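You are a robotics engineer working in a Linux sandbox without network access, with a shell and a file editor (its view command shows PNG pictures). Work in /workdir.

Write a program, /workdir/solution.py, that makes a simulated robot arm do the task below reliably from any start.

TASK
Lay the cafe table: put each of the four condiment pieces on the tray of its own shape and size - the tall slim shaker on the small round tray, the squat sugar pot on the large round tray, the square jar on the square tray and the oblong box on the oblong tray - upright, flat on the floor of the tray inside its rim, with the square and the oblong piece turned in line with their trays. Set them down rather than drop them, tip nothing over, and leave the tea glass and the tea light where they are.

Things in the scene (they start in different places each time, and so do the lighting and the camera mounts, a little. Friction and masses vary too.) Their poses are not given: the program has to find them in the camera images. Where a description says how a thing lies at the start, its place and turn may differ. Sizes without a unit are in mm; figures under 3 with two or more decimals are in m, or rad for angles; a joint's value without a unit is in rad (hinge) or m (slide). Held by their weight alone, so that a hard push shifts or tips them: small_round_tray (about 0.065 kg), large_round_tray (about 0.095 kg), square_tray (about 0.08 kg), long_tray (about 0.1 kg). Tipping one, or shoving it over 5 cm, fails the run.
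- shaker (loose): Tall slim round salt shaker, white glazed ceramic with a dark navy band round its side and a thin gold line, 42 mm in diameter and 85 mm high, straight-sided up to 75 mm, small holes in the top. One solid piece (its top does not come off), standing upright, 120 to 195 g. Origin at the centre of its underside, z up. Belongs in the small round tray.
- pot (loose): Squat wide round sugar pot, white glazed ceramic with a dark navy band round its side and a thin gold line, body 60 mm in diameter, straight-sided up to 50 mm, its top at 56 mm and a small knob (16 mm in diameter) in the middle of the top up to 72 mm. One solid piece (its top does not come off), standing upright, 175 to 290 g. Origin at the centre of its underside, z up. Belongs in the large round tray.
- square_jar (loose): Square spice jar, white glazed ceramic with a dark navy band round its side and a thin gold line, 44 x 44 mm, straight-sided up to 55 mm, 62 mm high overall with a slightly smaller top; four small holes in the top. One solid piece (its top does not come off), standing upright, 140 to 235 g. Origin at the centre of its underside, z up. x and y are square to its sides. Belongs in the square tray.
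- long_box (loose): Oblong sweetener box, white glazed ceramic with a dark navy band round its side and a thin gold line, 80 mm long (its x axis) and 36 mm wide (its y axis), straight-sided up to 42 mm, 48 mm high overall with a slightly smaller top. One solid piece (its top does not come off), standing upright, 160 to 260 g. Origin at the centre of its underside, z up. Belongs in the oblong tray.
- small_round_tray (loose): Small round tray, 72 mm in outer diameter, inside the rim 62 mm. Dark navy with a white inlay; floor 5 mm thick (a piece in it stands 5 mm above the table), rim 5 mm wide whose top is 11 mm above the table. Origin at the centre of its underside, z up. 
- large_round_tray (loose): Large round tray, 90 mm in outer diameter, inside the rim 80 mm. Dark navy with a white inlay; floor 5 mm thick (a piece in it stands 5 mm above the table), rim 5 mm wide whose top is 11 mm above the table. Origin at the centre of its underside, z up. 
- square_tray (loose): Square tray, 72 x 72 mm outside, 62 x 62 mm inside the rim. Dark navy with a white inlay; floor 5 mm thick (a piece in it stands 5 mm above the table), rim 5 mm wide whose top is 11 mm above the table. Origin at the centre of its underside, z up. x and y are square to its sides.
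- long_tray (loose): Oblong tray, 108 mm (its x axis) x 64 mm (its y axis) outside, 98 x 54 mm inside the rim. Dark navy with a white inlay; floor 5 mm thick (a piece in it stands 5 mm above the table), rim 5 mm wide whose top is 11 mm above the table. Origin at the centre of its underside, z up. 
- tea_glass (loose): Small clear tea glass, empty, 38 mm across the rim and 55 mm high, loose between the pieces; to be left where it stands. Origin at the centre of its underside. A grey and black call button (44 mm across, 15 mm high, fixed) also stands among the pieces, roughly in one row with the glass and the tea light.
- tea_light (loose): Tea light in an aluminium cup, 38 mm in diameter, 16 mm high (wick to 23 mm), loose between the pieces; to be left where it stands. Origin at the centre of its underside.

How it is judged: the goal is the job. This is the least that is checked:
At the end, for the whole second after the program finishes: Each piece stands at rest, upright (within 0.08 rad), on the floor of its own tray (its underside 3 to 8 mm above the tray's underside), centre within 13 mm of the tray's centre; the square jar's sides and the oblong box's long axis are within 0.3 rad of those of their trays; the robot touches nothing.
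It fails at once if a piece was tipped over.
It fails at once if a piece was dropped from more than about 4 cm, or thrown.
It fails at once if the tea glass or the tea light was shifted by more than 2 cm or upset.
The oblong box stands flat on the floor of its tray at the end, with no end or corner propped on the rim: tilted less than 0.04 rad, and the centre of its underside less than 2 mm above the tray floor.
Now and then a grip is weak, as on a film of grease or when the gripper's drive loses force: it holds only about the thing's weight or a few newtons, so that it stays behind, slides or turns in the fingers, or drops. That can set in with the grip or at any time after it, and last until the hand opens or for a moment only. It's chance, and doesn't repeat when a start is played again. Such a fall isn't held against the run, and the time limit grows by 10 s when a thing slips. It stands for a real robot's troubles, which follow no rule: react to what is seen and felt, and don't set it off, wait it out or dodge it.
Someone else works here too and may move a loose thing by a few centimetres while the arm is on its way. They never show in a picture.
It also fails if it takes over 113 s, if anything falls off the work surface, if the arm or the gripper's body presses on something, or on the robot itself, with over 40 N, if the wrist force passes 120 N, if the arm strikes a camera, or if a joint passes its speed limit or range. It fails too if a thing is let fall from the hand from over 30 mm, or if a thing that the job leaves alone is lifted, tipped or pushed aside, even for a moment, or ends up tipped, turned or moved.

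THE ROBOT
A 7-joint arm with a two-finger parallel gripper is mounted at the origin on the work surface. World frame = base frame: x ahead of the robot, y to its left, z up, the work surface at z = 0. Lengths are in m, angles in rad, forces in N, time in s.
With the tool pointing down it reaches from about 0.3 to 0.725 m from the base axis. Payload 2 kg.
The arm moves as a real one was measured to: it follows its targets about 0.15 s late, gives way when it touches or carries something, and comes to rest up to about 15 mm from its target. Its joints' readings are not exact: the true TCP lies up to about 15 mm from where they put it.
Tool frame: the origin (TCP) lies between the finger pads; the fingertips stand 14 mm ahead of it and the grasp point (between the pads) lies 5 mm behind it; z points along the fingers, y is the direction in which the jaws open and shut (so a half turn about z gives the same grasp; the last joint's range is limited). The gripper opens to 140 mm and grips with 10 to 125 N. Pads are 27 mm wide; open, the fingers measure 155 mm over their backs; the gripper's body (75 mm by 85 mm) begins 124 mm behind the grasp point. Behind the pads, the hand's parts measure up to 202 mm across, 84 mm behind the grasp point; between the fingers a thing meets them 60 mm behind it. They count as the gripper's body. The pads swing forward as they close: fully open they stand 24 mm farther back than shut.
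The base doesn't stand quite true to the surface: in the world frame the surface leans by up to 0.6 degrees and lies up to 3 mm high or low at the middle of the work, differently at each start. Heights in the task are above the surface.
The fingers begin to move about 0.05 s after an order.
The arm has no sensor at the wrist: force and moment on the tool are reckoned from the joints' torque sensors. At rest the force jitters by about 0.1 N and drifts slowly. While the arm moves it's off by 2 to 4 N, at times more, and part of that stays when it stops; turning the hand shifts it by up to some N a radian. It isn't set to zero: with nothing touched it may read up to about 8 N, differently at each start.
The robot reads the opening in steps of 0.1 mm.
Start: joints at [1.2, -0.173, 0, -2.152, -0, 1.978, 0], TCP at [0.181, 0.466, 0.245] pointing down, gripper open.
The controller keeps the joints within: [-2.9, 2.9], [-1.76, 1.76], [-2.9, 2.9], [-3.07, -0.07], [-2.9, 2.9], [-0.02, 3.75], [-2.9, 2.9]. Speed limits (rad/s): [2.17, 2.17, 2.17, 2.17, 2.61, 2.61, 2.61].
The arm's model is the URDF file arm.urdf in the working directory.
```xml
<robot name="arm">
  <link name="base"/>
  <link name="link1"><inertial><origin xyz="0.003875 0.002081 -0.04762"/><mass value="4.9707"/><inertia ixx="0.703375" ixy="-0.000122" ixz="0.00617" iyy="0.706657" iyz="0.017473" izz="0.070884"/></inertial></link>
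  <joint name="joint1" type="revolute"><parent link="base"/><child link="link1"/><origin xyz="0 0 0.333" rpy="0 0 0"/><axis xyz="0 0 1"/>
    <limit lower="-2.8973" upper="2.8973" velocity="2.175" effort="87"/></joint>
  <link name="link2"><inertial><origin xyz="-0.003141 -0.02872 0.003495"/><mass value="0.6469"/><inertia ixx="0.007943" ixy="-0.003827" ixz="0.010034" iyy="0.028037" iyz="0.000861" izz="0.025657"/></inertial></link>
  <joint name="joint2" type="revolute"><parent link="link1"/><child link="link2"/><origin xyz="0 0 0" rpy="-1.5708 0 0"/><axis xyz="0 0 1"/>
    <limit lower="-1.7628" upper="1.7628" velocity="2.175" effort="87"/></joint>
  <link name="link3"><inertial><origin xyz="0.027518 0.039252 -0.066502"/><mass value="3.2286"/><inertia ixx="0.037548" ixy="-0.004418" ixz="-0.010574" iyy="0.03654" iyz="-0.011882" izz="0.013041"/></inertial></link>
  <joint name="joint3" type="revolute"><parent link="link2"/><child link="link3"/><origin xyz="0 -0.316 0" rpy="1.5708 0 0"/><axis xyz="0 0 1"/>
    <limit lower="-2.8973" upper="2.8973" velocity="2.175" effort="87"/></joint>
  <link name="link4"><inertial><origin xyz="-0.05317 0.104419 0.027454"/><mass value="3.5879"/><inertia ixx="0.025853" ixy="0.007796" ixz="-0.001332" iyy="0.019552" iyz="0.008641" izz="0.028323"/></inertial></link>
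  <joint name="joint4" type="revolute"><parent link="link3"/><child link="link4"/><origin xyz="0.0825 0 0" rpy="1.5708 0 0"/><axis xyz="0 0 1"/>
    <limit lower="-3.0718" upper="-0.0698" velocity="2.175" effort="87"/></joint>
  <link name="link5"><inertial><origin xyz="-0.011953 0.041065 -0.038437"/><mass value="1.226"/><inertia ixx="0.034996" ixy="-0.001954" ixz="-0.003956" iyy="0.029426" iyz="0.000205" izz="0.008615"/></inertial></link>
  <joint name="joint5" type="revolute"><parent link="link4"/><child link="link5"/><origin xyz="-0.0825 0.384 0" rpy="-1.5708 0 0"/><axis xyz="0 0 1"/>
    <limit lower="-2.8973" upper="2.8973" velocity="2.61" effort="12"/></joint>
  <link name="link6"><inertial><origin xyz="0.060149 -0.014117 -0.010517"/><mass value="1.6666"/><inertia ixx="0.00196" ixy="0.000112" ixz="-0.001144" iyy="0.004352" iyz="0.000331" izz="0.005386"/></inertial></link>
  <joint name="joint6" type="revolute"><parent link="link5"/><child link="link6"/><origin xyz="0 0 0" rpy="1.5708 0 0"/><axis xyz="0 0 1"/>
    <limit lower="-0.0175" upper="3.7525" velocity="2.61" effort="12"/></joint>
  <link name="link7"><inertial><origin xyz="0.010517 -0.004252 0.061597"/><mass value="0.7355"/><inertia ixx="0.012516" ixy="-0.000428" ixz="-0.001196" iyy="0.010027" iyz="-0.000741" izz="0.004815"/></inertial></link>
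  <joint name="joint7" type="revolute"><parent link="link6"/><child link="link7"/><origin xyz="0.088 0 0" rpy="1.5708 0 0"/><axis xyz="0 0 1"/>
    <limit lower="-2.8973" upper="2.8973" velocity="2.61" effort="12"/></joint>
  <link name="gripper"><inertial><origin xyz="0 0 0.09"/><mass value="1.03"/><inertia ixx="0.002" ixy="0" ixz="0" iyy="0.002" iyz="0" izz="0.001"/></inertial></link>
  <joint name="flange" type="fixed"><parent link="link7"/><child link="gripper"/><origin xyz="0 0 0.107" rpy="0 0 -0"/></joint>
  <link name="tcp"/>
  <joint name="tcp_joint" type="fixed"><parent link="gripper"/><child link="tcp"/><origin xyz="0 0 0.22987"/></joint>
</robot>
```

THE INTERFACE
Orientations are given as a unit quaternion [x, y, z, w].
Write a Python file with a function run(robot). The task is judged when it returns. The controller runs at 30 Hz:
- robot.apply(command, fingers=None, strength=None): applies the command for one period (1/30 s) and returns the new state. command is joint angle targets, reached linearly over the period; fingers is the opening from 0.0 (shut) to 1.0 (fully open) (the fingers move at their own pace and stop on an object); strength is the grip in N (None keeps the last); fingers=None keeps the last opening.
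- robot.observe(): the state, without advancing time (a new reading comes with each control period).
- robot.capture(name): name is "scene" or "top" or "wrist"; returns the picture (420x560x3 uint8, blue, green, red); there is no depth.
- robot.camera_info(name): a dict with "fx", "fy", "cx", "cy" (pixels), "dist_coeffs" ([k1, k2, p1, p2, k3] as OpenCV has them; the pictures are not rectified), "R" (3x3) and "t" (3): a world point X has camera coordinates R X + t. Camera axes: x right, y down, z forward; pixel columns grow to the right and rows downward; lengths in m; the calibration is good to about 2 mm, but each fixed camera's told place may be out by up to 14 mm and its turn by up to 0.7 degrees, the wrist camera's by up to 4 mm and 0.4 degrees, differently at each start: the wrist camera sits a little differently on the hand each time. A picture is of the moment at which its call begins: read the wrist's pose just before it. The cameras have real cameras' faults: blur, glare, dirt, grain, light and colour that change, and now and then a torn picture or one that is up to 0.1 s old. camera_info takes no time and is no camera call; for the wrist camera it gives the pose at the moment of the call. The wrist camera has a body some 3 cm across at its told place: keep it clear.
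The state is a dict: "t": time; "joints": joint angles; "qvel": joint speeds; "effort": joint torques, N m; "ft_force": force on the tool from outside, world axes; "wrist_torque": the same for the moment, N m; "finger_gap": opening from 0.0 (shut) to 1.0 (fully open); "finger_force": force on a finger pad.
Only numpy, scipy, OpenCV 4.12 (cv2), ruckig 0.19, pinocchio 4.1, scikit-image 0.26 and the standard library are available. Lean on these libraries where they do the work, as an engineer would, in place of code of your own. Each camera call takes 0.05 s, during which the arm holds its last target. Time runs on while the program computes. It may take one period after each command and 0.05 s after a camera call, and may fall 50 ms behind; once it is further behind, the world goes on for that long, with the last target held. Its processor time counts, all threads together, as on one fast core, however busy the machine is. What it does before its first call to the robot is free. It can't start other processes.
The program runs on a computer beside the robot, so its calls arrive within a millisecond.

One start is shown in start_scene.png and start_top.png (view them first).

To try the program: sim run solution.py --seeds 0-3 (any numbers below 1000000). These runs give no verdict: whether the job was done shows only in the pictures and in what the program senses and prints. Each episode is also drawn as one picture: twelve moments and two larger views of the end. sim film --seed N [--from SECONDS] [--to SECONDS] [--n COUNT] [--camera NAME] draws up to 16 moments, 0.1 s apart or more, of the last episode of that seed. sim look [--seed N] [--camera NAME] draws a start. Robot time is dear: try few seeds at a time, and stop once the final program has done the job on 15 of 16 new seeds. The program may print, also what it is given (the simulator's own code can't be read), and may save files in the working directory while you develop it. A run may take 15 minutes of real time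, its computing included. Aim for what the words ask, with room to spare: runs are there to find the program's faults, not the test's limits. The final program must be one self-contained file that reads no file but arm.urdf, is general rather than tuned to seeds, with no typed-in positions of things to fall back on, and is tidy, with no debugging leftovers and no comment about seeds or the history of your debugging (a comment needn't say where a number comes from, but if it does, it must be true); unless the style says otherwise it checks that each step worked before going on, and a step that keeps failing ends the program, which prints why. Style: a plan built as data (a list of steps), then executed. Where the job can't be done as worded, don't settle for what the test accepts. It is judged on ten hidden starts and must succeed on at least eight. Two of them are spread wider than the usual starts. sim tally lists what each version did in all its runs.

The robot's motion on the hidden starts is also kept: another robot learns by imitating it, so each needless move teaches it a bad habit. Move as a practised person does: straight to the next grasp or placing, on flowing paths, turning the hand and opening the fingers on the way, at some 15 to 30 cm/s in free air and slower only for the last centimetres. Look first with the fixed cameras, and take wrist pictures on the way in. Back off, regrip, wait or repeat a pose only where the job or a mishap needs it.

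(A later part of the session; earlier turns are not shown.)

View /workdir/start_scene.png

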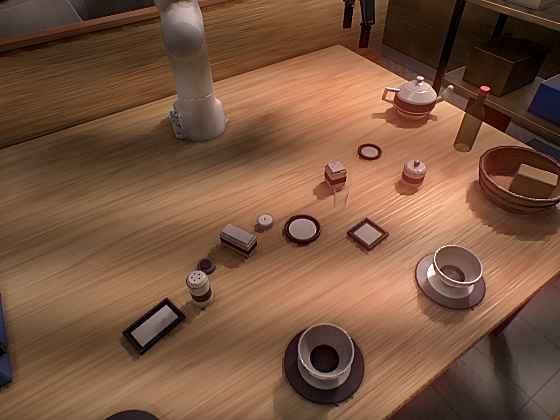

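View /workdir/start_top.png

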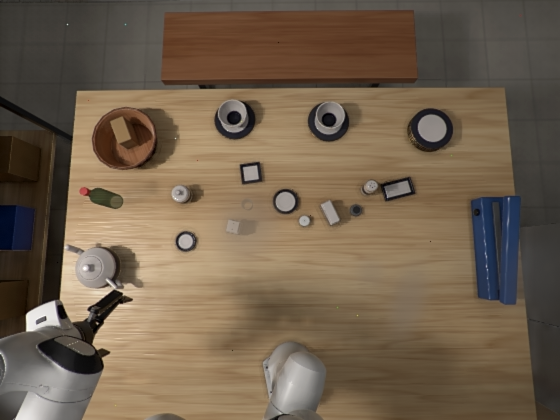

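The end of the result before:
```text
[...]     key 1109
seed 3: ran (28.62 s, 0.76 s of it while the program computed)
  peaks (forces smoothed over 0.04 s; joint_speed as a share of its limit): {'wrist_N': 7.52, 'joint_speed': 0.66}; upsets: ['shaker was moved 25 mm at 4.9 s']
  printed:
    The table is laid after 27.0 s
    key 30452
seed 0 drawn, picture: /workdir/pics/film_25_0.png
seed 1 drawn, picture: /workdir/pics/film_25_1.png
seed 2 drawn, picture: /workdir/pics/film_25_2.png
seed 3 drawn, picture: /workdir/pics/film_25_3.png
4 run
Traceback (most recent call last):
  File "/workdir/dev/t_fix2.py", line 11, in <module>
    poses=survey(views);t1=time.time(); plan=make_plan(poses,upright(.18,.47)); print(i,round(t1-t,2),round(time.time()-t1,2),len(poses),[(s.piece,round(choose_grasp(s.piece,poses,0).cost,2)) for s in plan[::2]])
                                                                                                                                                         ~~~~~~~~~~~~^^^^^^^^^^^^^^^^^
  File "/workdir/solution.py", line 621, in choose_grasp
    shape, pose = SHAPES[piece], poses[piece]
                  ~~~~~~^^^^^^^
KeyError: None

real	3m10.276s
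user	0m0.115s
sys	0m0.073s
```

```bash
cd /workdir; sed -i 's/for s in plan\[::2\]/for s in plan[:-1:3]/' dev/t_fix2.py; for s in 0 1 2 3; do echo == $s; python3 dev/an.py $s grasp,contact,misfit,check,inspect | cut -c1-130; done; for s in 1 2 3; do python3 dev/an.py $s held | awk '{k=$3; if(c[k]++<2 || c[k]%3==0) print}'; done
```

View /workdir/pics/film_25_2.png

```text
== 0
 3.45 grasp long_box [-1.6 -1.   0.9] [ 7.3 -9.9  9.5]
 6.38 contact long_box [ 0.7  1.1 -4.4] [  5.4 -11.4  10.6]
 6.38 misfit -7.6377
 6.85 check long_box          s0.51 f0.51 v0.92 [444.2 133.1  11.9] d [-2.7 -3.7  0.5] [-0.  -0.   1.9]
 6.85 misfit -4.4938
 8.97 grasp shaker [-1.9 -0.4  1.4] [  6.1 -13.5  11.6]
12.93 contact shaker [ 0.4  0.6 -2.1] [ 2.  -7.6  4.7]
12.93 misfit -9.2621
13.50 check shaker            s0.63 f0.86 v1.00 [ 492.5 -132.4    5.9] d [ 1.7 -1.5 -1.9] [ 0.  0. -0.]
13.50 misfit -7.7334
15.58 grasp pot [-0.9  0.8  0.9] [ 0.3 -8.9  1.4]
19.30 contact pot [-0.8 -0.5 -1.3] [  4.4 -12.    5.9]
19.30 misfit -9.0303
19.90 check pot               s0.71 f0.85 v1.00 [597.1 -15.8   7.8] d [ 0.7 -1.  -2. ] [-0. -0.  0.]
19.90 misfit -8.51
21.82 grasp square_jar [-1.6  0.5  1.9] [  0.7 -12.3   3.2]
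25.90 contact square_jar [ 0.4  0.2 -7.7] [  6.6 -11.6   8.4]
25.90 misfit -8.6141
26.43 check square_jar        s0.73 f0.78 v1.00 [713.7  69.    8.5] d [-0.8 -2.5  2.6] [-0.   0.  -0.2]
26.43 misfit -6.5861
26.72 inspect shaker            s0.73 f0.89 v1.00 [ 492.2 -131.8   11.5] d [-3.3  3.1  0. ] [-0. -0. -0.]
26.72 inspect small_round_tray  s0.98 f1.00 v0.35 [ 494.7 -133.1    8.4] d [-0.4  2.4 -0. ] [ 0.  0. -0.]
26.72 inspect pot               s0.70 f0.90 v1.00 [598.4 -14.5  12.2] d [-0.1  0.   0. ] [-0. -0.  0.]
26.72 inspect large_round_tray  s0.98 f1.00 v0.35 [600.8 -14.9   8.4] d [ 1.5 -1.  -0. ] [-0.  0.  0.]
26.72 inspect square_jar        s0.63 f0.77 v0.78 [712.2  74.1   5.9] d [-2.2  2.6 -0. ] [-0.   0.  -1.8]
26.72 inspect square_tray       s0.91 f0.90 v0.36 [717.3  70.7   8.4] d [ 3.2 -0.6 -0. ] [-0.   0.  -0.9]
26.72 inspect long_box          s0.48 f0.71 v1.00 [438.4 133.8   9.2] d [-9.7 -2.8  0. ] [ -0.   -0.  -10.1]
26.72 inspect long_tray         s0.94 f1.00 v0.26 [445.9 134.4   8.4] d [-1.5 -1.1  0. ] [ 0.   0.  -0.9]
== 1
 4.27 grasp long_box [-2.6 -0.3  0.7] [ 16.2 -13.8   0.1]
 8.93 contact long_box [-0.2  1.  -8.5] [ -0.5 -14.1   4.1]
 8.93 misfit -8.0425
 9.37 check long_box          s0.66 f0.61 v1.00 [ 648.8 -222.1   -8.5] d [ 5.5  0.8 -9.6] [0.  0.  1.3]
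 9.37 misfit -3.3544
11.03 grasp shaker [-0.6  0.5  1.6] [ -0.3 -11.6   1.9]
14.85 contact shaker [-0.5 -0.4 -2.1] [  9.7 -11.6   3.8]
14.85 misfit -9.3088
15.45 check shaker            s0.61 f0.79 v1.00 [498.9  34.5   6. ] d [ 2.9  0.6 -1.6] [-0.  0.  0.]
15.45 misfit -7.636
17.75 grasp square_jar [-1.3 -2.2  0.5] [ 10.8 -15.    2.6]
21.33 contact square_jar [ 0.2  0.4 -3.6] [  4.8 -16.    3.5]
21.33 misfit -8.5082
21.87 check square_jar        s0.67 f0.76 v1.00 [ 558.6 -119.     5.5] d [ 2.  -1.1  0. ] [0. 0. 1.]
21.87 misfit -6.6737
23.92 grasp pot [-1.6 -0.8  1.2] [  7.5 -15.    2.3]
27.93 contact pot [-0.1  1.4 -3.7] [  6.  -12.7   5.5]
27.93 misfit -8.5817
28.50 check pot               s0.61 f0.81 v1.00 [ 423.1 -147.8    8.7] d [ 1.9 -0.3  1.1] [0. 0. 0.]
28.50 misfit -7.9313
28.82 inspect shaker            s0.70 f0.89 v1.00 [494.1  32.9   9.2] d [1.8 0.2 0. ] [-0. -0. -0.]
28.82 inspect small_round_tray  s0.98 f1.00 v0.36 [494.2  31.6   5.5] d [ 1.3 -1.6 -0. ] [-0.  0.  0.]
28.82 inspect pot               s0.72 f0.85 v0.95 [ 420.7 -147.7    7.5] d [-0.4 -0.2  0. ] [-0. -0. -0.]
28.82 inspect large_round_tray  s0.95 f1.00 v0.33 [ 424.  -150.2    5.5] d [ 2.7 -1.3 -0. ] [-0.  0.  0.]
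28.82 inspect square_jar        s0.73 f0.83 v1.00 [ 557.2 -117.4    7.4] d [-0.7 -2.9 -0. ] [-0.   0.   0.1]
28.82 inspect square_tray       s0.93 f1.00 v0.36 [ 557.1 -117.5    5.5] d [-0.6 -2.5 -0. ] [ 0.  -0.  -0.6]
28.82 inspect long_box          s0.77 f0.91 v1.00 [ 635.  -225.     2.5] d [-14.9  -3.5   0. ] [-0.  -0.  -3.1]
28.82 inspect long_tray         s0.89 f1.00 v0.33 [ 649.2 -221.     5.5] d [-0.9  1.6  0. ] [-0.  -0.   0.7]
== 2
 3.64 grasp shaker [-1.1  0.3  1.2] [ 8.6 -9.6 -3.8]
 6.56 contact shaker [-0.9 -0.5 -3.2] [ 6.3 -9.7  2. ]
 6.56 misfit -9.03
 7.16 check shaker            s0.66 f0.85 v1.00 [540.  250.    2.8] d [ 0.8  1.8 -1.6] [-0.  0.  0.]
 7.16 misfit -8.6285
 8.86 grasp pot [-0.4 -0.3  1. ] [ 3.1 -9.7  1.6]
12.51 contact pot [ 0.3  0.5 -3.3] [-1.3 -6.8  1. ]
12.51 misfit -9.4742
13.07 check pot               s0.49 f0.71 v1.00 [ 386.8 -185.2    1.5] d [ 1.   0.5 -1.6] [-0.  0.  0.]
13.07 misfit -8.4061
15.28 grasp square_jar [-1.   2.1  1.3] [-6.1 -8.1 -2.1]
19.74 contact square_jar [-1.4  0.5 -3.4] [ 2.6 -6.2  0. ]
19.74 misfit -7.4929
20.24 check square_jar        s0.61 f0.57 v1.00 [455.9 -19.    3.9] d [ 3.8 -1.4  1.9] [-0.  0. -0.]
20.24 misfit -6.4024
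22.23 grasp long_box [-2.2 -1.5  1.8] [  0.7 -10.9   2.5]
25.68 contact long_box [0.6 0.6 0.2] [  3.6 -17.3   1.2]
25.68 misfit -7.5455
26.11 check long_box          s0.48 f0.46 v0.92 [ 647.1 -176.9    4.4] d [-2.6 -5.6 -2.5] [ 0.   0.  -0.6]
26.11 misfit -3.8899
26.49 inspect shaker            s0.69 f0.88 v1.00 [532.2 244.7   3.5] d [-4.3  4.1  0. ] [-0. -0. -0.]
26.49 inspect small_round_tray  s0.98 f1.00 v0.30 [536.4 239.9   1.2] d [-1.  -1.2 -0. ] [0. 0. 0.]
26.49 inspect pot               s0.60 f0.70 v0.52 [ 389.4 -194.7    3.3] d [-1.3  1.4  0. ] [-0. -0.  0.]
26.49 inspect large_round_tray  s0.94 f1.00 v0.18 [ 391.5 -195.3    1.1] d [1.1 1.3 0. ] [ 0. -0. -0.]
26.49 inspect square_jar        s0.06 f0.09 v0.18 [500.5  22.3   3.2] d [47.3 51.   0. ] [ 0.   0.  18.1]
26.49 inspect square_tray       s0.21 f0.23 v0.19 [497.8  24.1   1.2] d [43.2 53.3 -0. ] [ 0.   0.  23.8]
26.49 inspect long_box          s0.54 f0.87 v0.72 [ 647.1 -175.8    6.9] d [-2.6 -4.6  0. ] [-0.   0.   0.3]
26.49 inspect long_tray         s0.95 f1.00 v0.30 [ 647.5 -172.2    1.2] d [-1.5 -0.2 -0. ] [-0.   0.   1.6]
== 3
 3.53 grasp square_jar [-1.3 -1.4  1.1] [4.5 0.2 1.1]
 7.88 contact square_jar [ 0.4  1.3 -2.5] [-5.4 -1.6  0.8]
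 7.88 misfit -7.7678
 8.38 check square_jar        s0.68 f0.68 v1.00 [ 507.5 -308.7    6.3] d [ 1.9 -0.1  2.7] [-0.  -0.  -0.5]
 8.38 misfit -6.2846
11.10 grasp shaker [-2.1 -1.4  1.7] [-2.7 -5.1 -1.4]
13.77 contact shaker [ 0.7 -0.5  0.2] [-0.6 -2.2 -0.4]
13.77 misfit -9.1302
14.37 check shaker            s0.71 f0.84 v1.00 [550.3 -70.3   4. ] d [-0.7  1.7 -1.6] [-0. -0.  0.]
14.37 misfit -8.7939
16.57 grasp long_box [ 0.8 -1.5  0. ] [ 6.7 -3.2  2.5]
19.37 contact long_box [-1.  -1.8  1.3] [ 9.8 -5.4  5.3]
19.37 misfit -7.0874
19.83 check long_box          s0.51 f0.55 v1.00 [623.  292.6   9.4] d [ 4.4 -2.2 -2.8] [ 0.  -0.  -0.7]
19.83 misfit -3.3623
21.92 grasp pot [-0.5  0.5  1.8] [ 5.  -4.3  3.2]
26.10 contact pot [ 0.3  1.  -1.8] [-0.2 -3.2 -0.9]
26.10 misfit -8.9849
26.67 check pot               s0.61 f0.82 v1.00 [ 370.3 -286.2    1.6] d [ 1.  -0.1 -0.9] [0. 0. 0.]
26.67 misfit -8.4776
26.98 inspect shaker            s0.72 f0.89 v1.00 [549.1 -70.9   5.1] d [-2.3  2.1  0. ] [-0. -0. -0.]
26.98 inspect small_round_tray  s0.98 f1.00 v0.36 [550.1 -73.   -0.9] d [-0.6 -0.4 -0. ] [ 0. -0.  0.]
26.98 inspect pot               s0.67 f0.87 v0.94 [ 369.2 -287.     2.6] d [-0.2 -1.  -0. ] [-0. -0.  0.]
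26.98 inspect large_round_tray  s0.97 f1.00 v0.35 [ 371.3 -288.3   -0.9] d [ 2.3 -1.3 -0. ] [-0. -0.  0.]
26.98 inspect square_jar        s0.67 f0.87 v1.00 [ 507.1 -305.8    2. ] d [-3.7  4.5 -0. ] [-0.  -0.   1.8]
26.98 inspect square_tray       s0.92 f0.97 v0.37 [ 509.7 -309.1   -0.9] d [-0.6  2.4 -0. ] [-0.  -0.  -0.2]
26.98 inspect long_box          s0.79 f0.93 v1.00 [610.9 293.2   5.9] d [ 2.4 -3.8  0. ] [-0.  -0.  -0.8]
26.98 inspect long_tray         s0.92 f1.00 v0.36 [609.1 297.   -0.9] d [-0.5 -1.9  0. ] [-0.  -0.   0.4]
 4.77 held  long_box          s0.00 f0.68 v1.00 [ 3.4  3.8 45. ] d [ 4.3  2.3 10.4] [-0.1  0.9 -0.7] tilt -0.6
 5.15 held  long_box          s0.00 f0.71 v1.00 [ 4.4  5.1 46.8] d [1.  1.3 1.8] [-0.   0.9  0.4] tilt -1.4
 5.43 held  long_box          s0.00 f0.78 v1.00 [ 4.3  4.7 46.9] d [0.9 0.9 1.9] [-0.1  0.6  0.2] tilt -1.1
 6.28 held  long_box          s0.00 f0.88 v1.00 [ 4.2  4.5 46.8] d [0.8 0.7 1.8] [-0.1  0.3  0.1] tilt -0.9
 7.13 held  long_box          s0.00 f0.71 v1.00 [ 4.2  4.2 46.8] d [0.8 0.4 1.8] [-0.   0.5 -0. ] tilt -1.1
 7.98 held  long_box          s0.00 f0.71 v1.00 [ 4.1  4.  46.4] d [0.7 0.2 1.4] [-0.1  0.6  1.2] tilt -1.1
11.53 held  shaker            s0.00 f0.94 v1.00 [-2.1  2.3 42.2] d [-1.4  2.8 -1.7] [-0.1 -2.1  0. ] tilt 2.3
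11.88 held  shaker            s0.00 f0.94 v1.00 [-2.4  2.6 42.3] d [-0.4  0.2  0.1] [-0.  -0.4  0. ] tilt 2.7
12.17 held  shaker            s0.00 f0.90 v1.00 [-2.6  2.4 42.2] d [-0.6  0.1  0. ] [ 0.  -0.6  0. ] tilt 2.9
13.02 held  shaker            s0.00 f0.87 v1.00 [-2.3  2.8 43.2] d [-0.2  0.5  1. ] [ 0.1 -0.5 -0. ] tilt 2.8
13.87 held  shaker            s0.00 f0.84 v1.00 [-3.   2.6 42.5] d [-1.   0.3  0.4] [ 0.  -0.9  0. ] tilt 3.2
18.25 held  square_jar        s0.00 f0.90 v1.00 [ 0.6  1.8 39.3] d [0.8 2.1 1.7] [-0.  -1.1 -0.2] tilt 1.2
18.60 held  square_jar        s0.00 f0.90 v1.00 [ 0.7  2.4 40.5] d [0.1 0.6 1.2] [-0.1 -0.4 -0. ] tilt 1.6
18.88 held  square_jar        s0.00 f0.87 v1.00 [ 0.6  2.4 40. ] d [0.  0.5 0.7] [-0.1 -0.2 -0. ] tilt 1.4
19.73 held  square_jar        s0.00 f0.88 v1.00 [ 0.6  2.9 39.4] d [0.  1.1 0.1] [-0.1 -0.1  0.3] tilt 1.3
20.58 held  square_jar        s0.00 f0.72 v1.00 [-0.1  2.4 39.7] d [-0.6  0.5  0.5] [-0.  -0.9 -0.1] tilt 2.1
24.42 held  pot               s0.00 f0.96 v1.00 [-0.5  2.7 34.1] d [ 0.1  2.  -0.2] [-0.  -1.2 -0. ] tilt 1.4
24.80 held  pot               s0.00 f0.96 v1.00 [-0.7  2.8 34.2] d [-0.2  0.1  0. ] [-0.  -0.3 -0. ] tilt 1.7
25.08 held  pot               s0.00 f0.89 v1.00 [-1.   2.6 33.6] d [-0.5 -0.1 -0.5] [-0.  -0.4 -0. ] tilt 1.8
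25.93 held  pot               s0.00 f0.84 v1.00 [-0.8  2.5 33.5] d [-0.3 -0.2 -0.6] [-0.  -0.1 -0. ] tilt 1.5
26.78 held  pot               s0.00 f0.82 v1.00 [-1.5  2.3 32.1] d [-1.  -0.4 -2. ] [ 0.  -0.5  0. ] tilt 1.9
 4.14 held  shaker            s0.00 f0.85 v1.00 [ 0.3 -0.5 42.2] d [ 1.  -0.2 -1.3] [ 0.1 -1.7  0. ] tilt 1.7
 4.49 held  shaker            s0.00 f0.82 v1.00 [-0.2 -0.6 41. ] d [-0.5 -0.1 -1.2] [ 0.1 -0.1 -0. ] tilt 1.8
 4.78 held  shaker            s0.00 f0.92 v1.00 [-0.1 -0.7 40.2] d [-0.4 -0.2 -2. ] [ 0.1  0.2 -0. ] tilt 1.5
 5.62 held  shaker            s0.00 f0.81 v1.00 [-0.9 -0.6 40.6] d [-1.1 -0.1 -1.6] [ 0.1 -0.4  0. ] tilt 2.1
 9.36 held  pot               s0.00 f0.79 v1.00 [-0.2 -1.2 34.2] d [ 0.8 -0.2  0.4] [ 0.  -0.7  0. ] tilt 0.9
 9.71 held  pot               s0.00 f0.79 v1.00 [-0.2 -1.2 35. ] d [0.1 0.  0.8] [ 0.  -0.1  0. ] tilt 1.0
 9.99 held  pot               s0.00 f0.75 v1.00 [-0.4 -1.2 34.2] d [-0.2  0.  -0. ] [ 0.  -0.2  0. ] tilt 1.0
10.84 held  pot               s0.00 f0.66 v1.00 [-0.4 -1.3 33.7] d [-0.2 -0.1 -0.5] [ 0.  0. -0.] tilt 0.8
11.69 held  pot               s0.00 f0.75 v1.00 [-0.8 -1.3 34. ] d [-0.6 -0.2 -0.2] [ 0.  -0.7 -0. ] tilt 1.5
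15.78 held  square_jar        s0.00 f0.80 v1.00 [-0.1 -1.1 40.1] d [ 0.1 -0.2  2.9] [-0.  -1.1  0.4] tilt 1.1
16.12 held  square_jar        s0.00 f0.78 v1.00 [-0.  -0.9 40.7] d [0.1 0.2 0.6] [-0.  -0.1  0.1] tilt 1.2
16.41 held  square_jar        s0.00 f0.81 v1.00 [-0.  -1.1 40.6] d [0.1 0.  0.4] [-0.  -0.1  0.2] tilt 1.1
17.26 held  square_jar        s0.00 f0.72 v1.00 [-0.3 -0.9 41.3] d [-0.2  0.2  1.1] [ 0.  -0.7  0.1] tilt 1.8
18.11 held  square_jar        s0.00 f0.75 v1.00 [-0.4 -0.9 41.2] d [-0.3  0.2  1. ] [-0.  -0.7  0.2] tilt 1.8
18.96 held  square_jar        s0.00 f0.70 v1.00 [-1.  -0.9 40.8] d [-0.9  0.3  0.7] [ 0.  -1.3  0.1] tilt 2.3
22.73 held  long_box          s0.00 f0.67 v1.00 [ 1.1 -1.5 34.1] d [ 0.8 -0.9  0.4] [-0.  -0.7 -0.4] tilt 0.8
23.11 held  long_box          s0.00 f0.66 v1.00 [ 1.1 -1.7 34.5] d [ 0.  -0.2  0.4] [-0.  -0.1 -0.4] tilt 0.9
23.39 held  long_box          s0.00 f0.67 v1.00 [ 1.1 -1.7 34.2] d [-0.1 -0.1  0.1] [-0.  -0.1 -0.2] tilt 0.9
24.24 held  long_box          s0.00 f0.48 v1.00 [ 1.2 -1.3 34.6] d [0.1 0.3 0.5] [ 0.   0.1 -0.1] tilt 0.7
25.09 held  long_box          s0.00 f0.46 v1.00 [ 0.3 -1.  34.2] d [-0.8  0.5  0.1] [-0.  -1.1 -0.2] tilt 1.8
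 4.03 held  square_jar        s0.00 f0.87 v1.00 [ 0.7 -0.1 39.3] d [1.1 0.4 2.4] [-0.  -0.9 -0.2] tilt 1.0
 4.38 held  square_jar        s0.00 f0.86 v1.00 [ 0.8  0.  40. ] d [0.1 0.1 0.8] [-0.1 -0.2 -0. ] tilt 1.2
 4.67 held  square_jar        s0.00 f0.85 v1.00 [ 0.7 -0.2 38.9] d [-0.  -0.1 -0.4] [-0.1  0.1 -0. ] tilt 0.9
 5.52 held  square_jar        s0.00 f0.82 v1.00 [ 0.3 -0.5 36.9] d [-0.4 -0.4 -2.4] [-0.1  0.3 -0.1] tilt 0.6
 6.37 held  square_jar        s0.00 f0.77 v1.00 [ 0.2 -0.8 36.3] d [-0.6 -0.7 -2.9] [-0.   0.4 -0.2] tilt 0.5
11.60 held  shaker            s0.00 f0.93 v1.00 [-2.6 -0.  39.2] d [-2.4  0.2 -4.2] [-0.1 -2.   0. ] tilt 2.1
11.95 held  shaker            s0.00 f0.95 v1.00 [-2.7  0.  39. ] d [-0.1  0.1 -0.1] [-0. -0.  0.] tilt 2.1
12.23 held  shaker            s0.00 f0.91 v1.00 [-3.1  0.  38.9] d [-0.5  0.1 -0.2] [-0.  -0.4 -0. ] tilt 2.5
13.08 held  shaker            s0.00 f0.87 v1.00 [-3.5 -0.1 39.1] d [-0.9 -0.  -0.1] [ 0.  -0.7  0. ] tilt 2.8
17.07 held  long_box          s0.00 f0.66 v1.00 [ 0.7 -0.7 28.7] d [ 0.1  0.  -2.4] [-0.1 -0.7 -0.5] tilt 0.7
17.42 held  long_box          s0.00 f0.68 v1.00 [ 0.8 -0.6 29.4] d [0.1 0.1 0.7] [-0.1 -0.  -0.1] tilt 0.7
17.70 held  long_box          s0.00 f0.67 v1.00 [ 1.  -0.4 29.9] d [0.3 0.3 1.2] [-0.   0.1  0.1] tilt 0.6
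18.57 held  long_box          s0.00 f0.53 v1.00 [ 1.3 -0.5 30.7] d [0.6 0.2 2. ] [-0.   0.1 -0.3] tilt 0.6
22.42 held  pot               s0.00 f0.82 v1.00 [-0.3 -0.  33.9] d [ 1.  -0.2 -0.4] [-0.  -0.3 -0. ] tilt 0.5
22.80 held  pot               s0.00 f0.85 v1.00 [-0.3  0.1 34.2] d [0.  0.1 0.3] [-0.  -0.1 -0. ] tilt 0.5
23.08 held  pot               s0.00 f0.84 v1.00 [-0.3 -0.1 33.4] d [ 0.  -0.  -0.4] [-0.   0.2 -0. ] tilt 0.3
23.93 held  pot               s0.00 f0.83 v1.00 [-0.2 -0.4 33.2] d [ 0.1 -0.3 -0.7] [-0.   0.2  0. ] tilt 0.3
24.78 held  pot               s0.00 f0.83 v1.00 [-0.5 -0.4 31.9] d [-0.2 -0.4 -2. ] [0.  0.2 0. ] tilt 0.3
```

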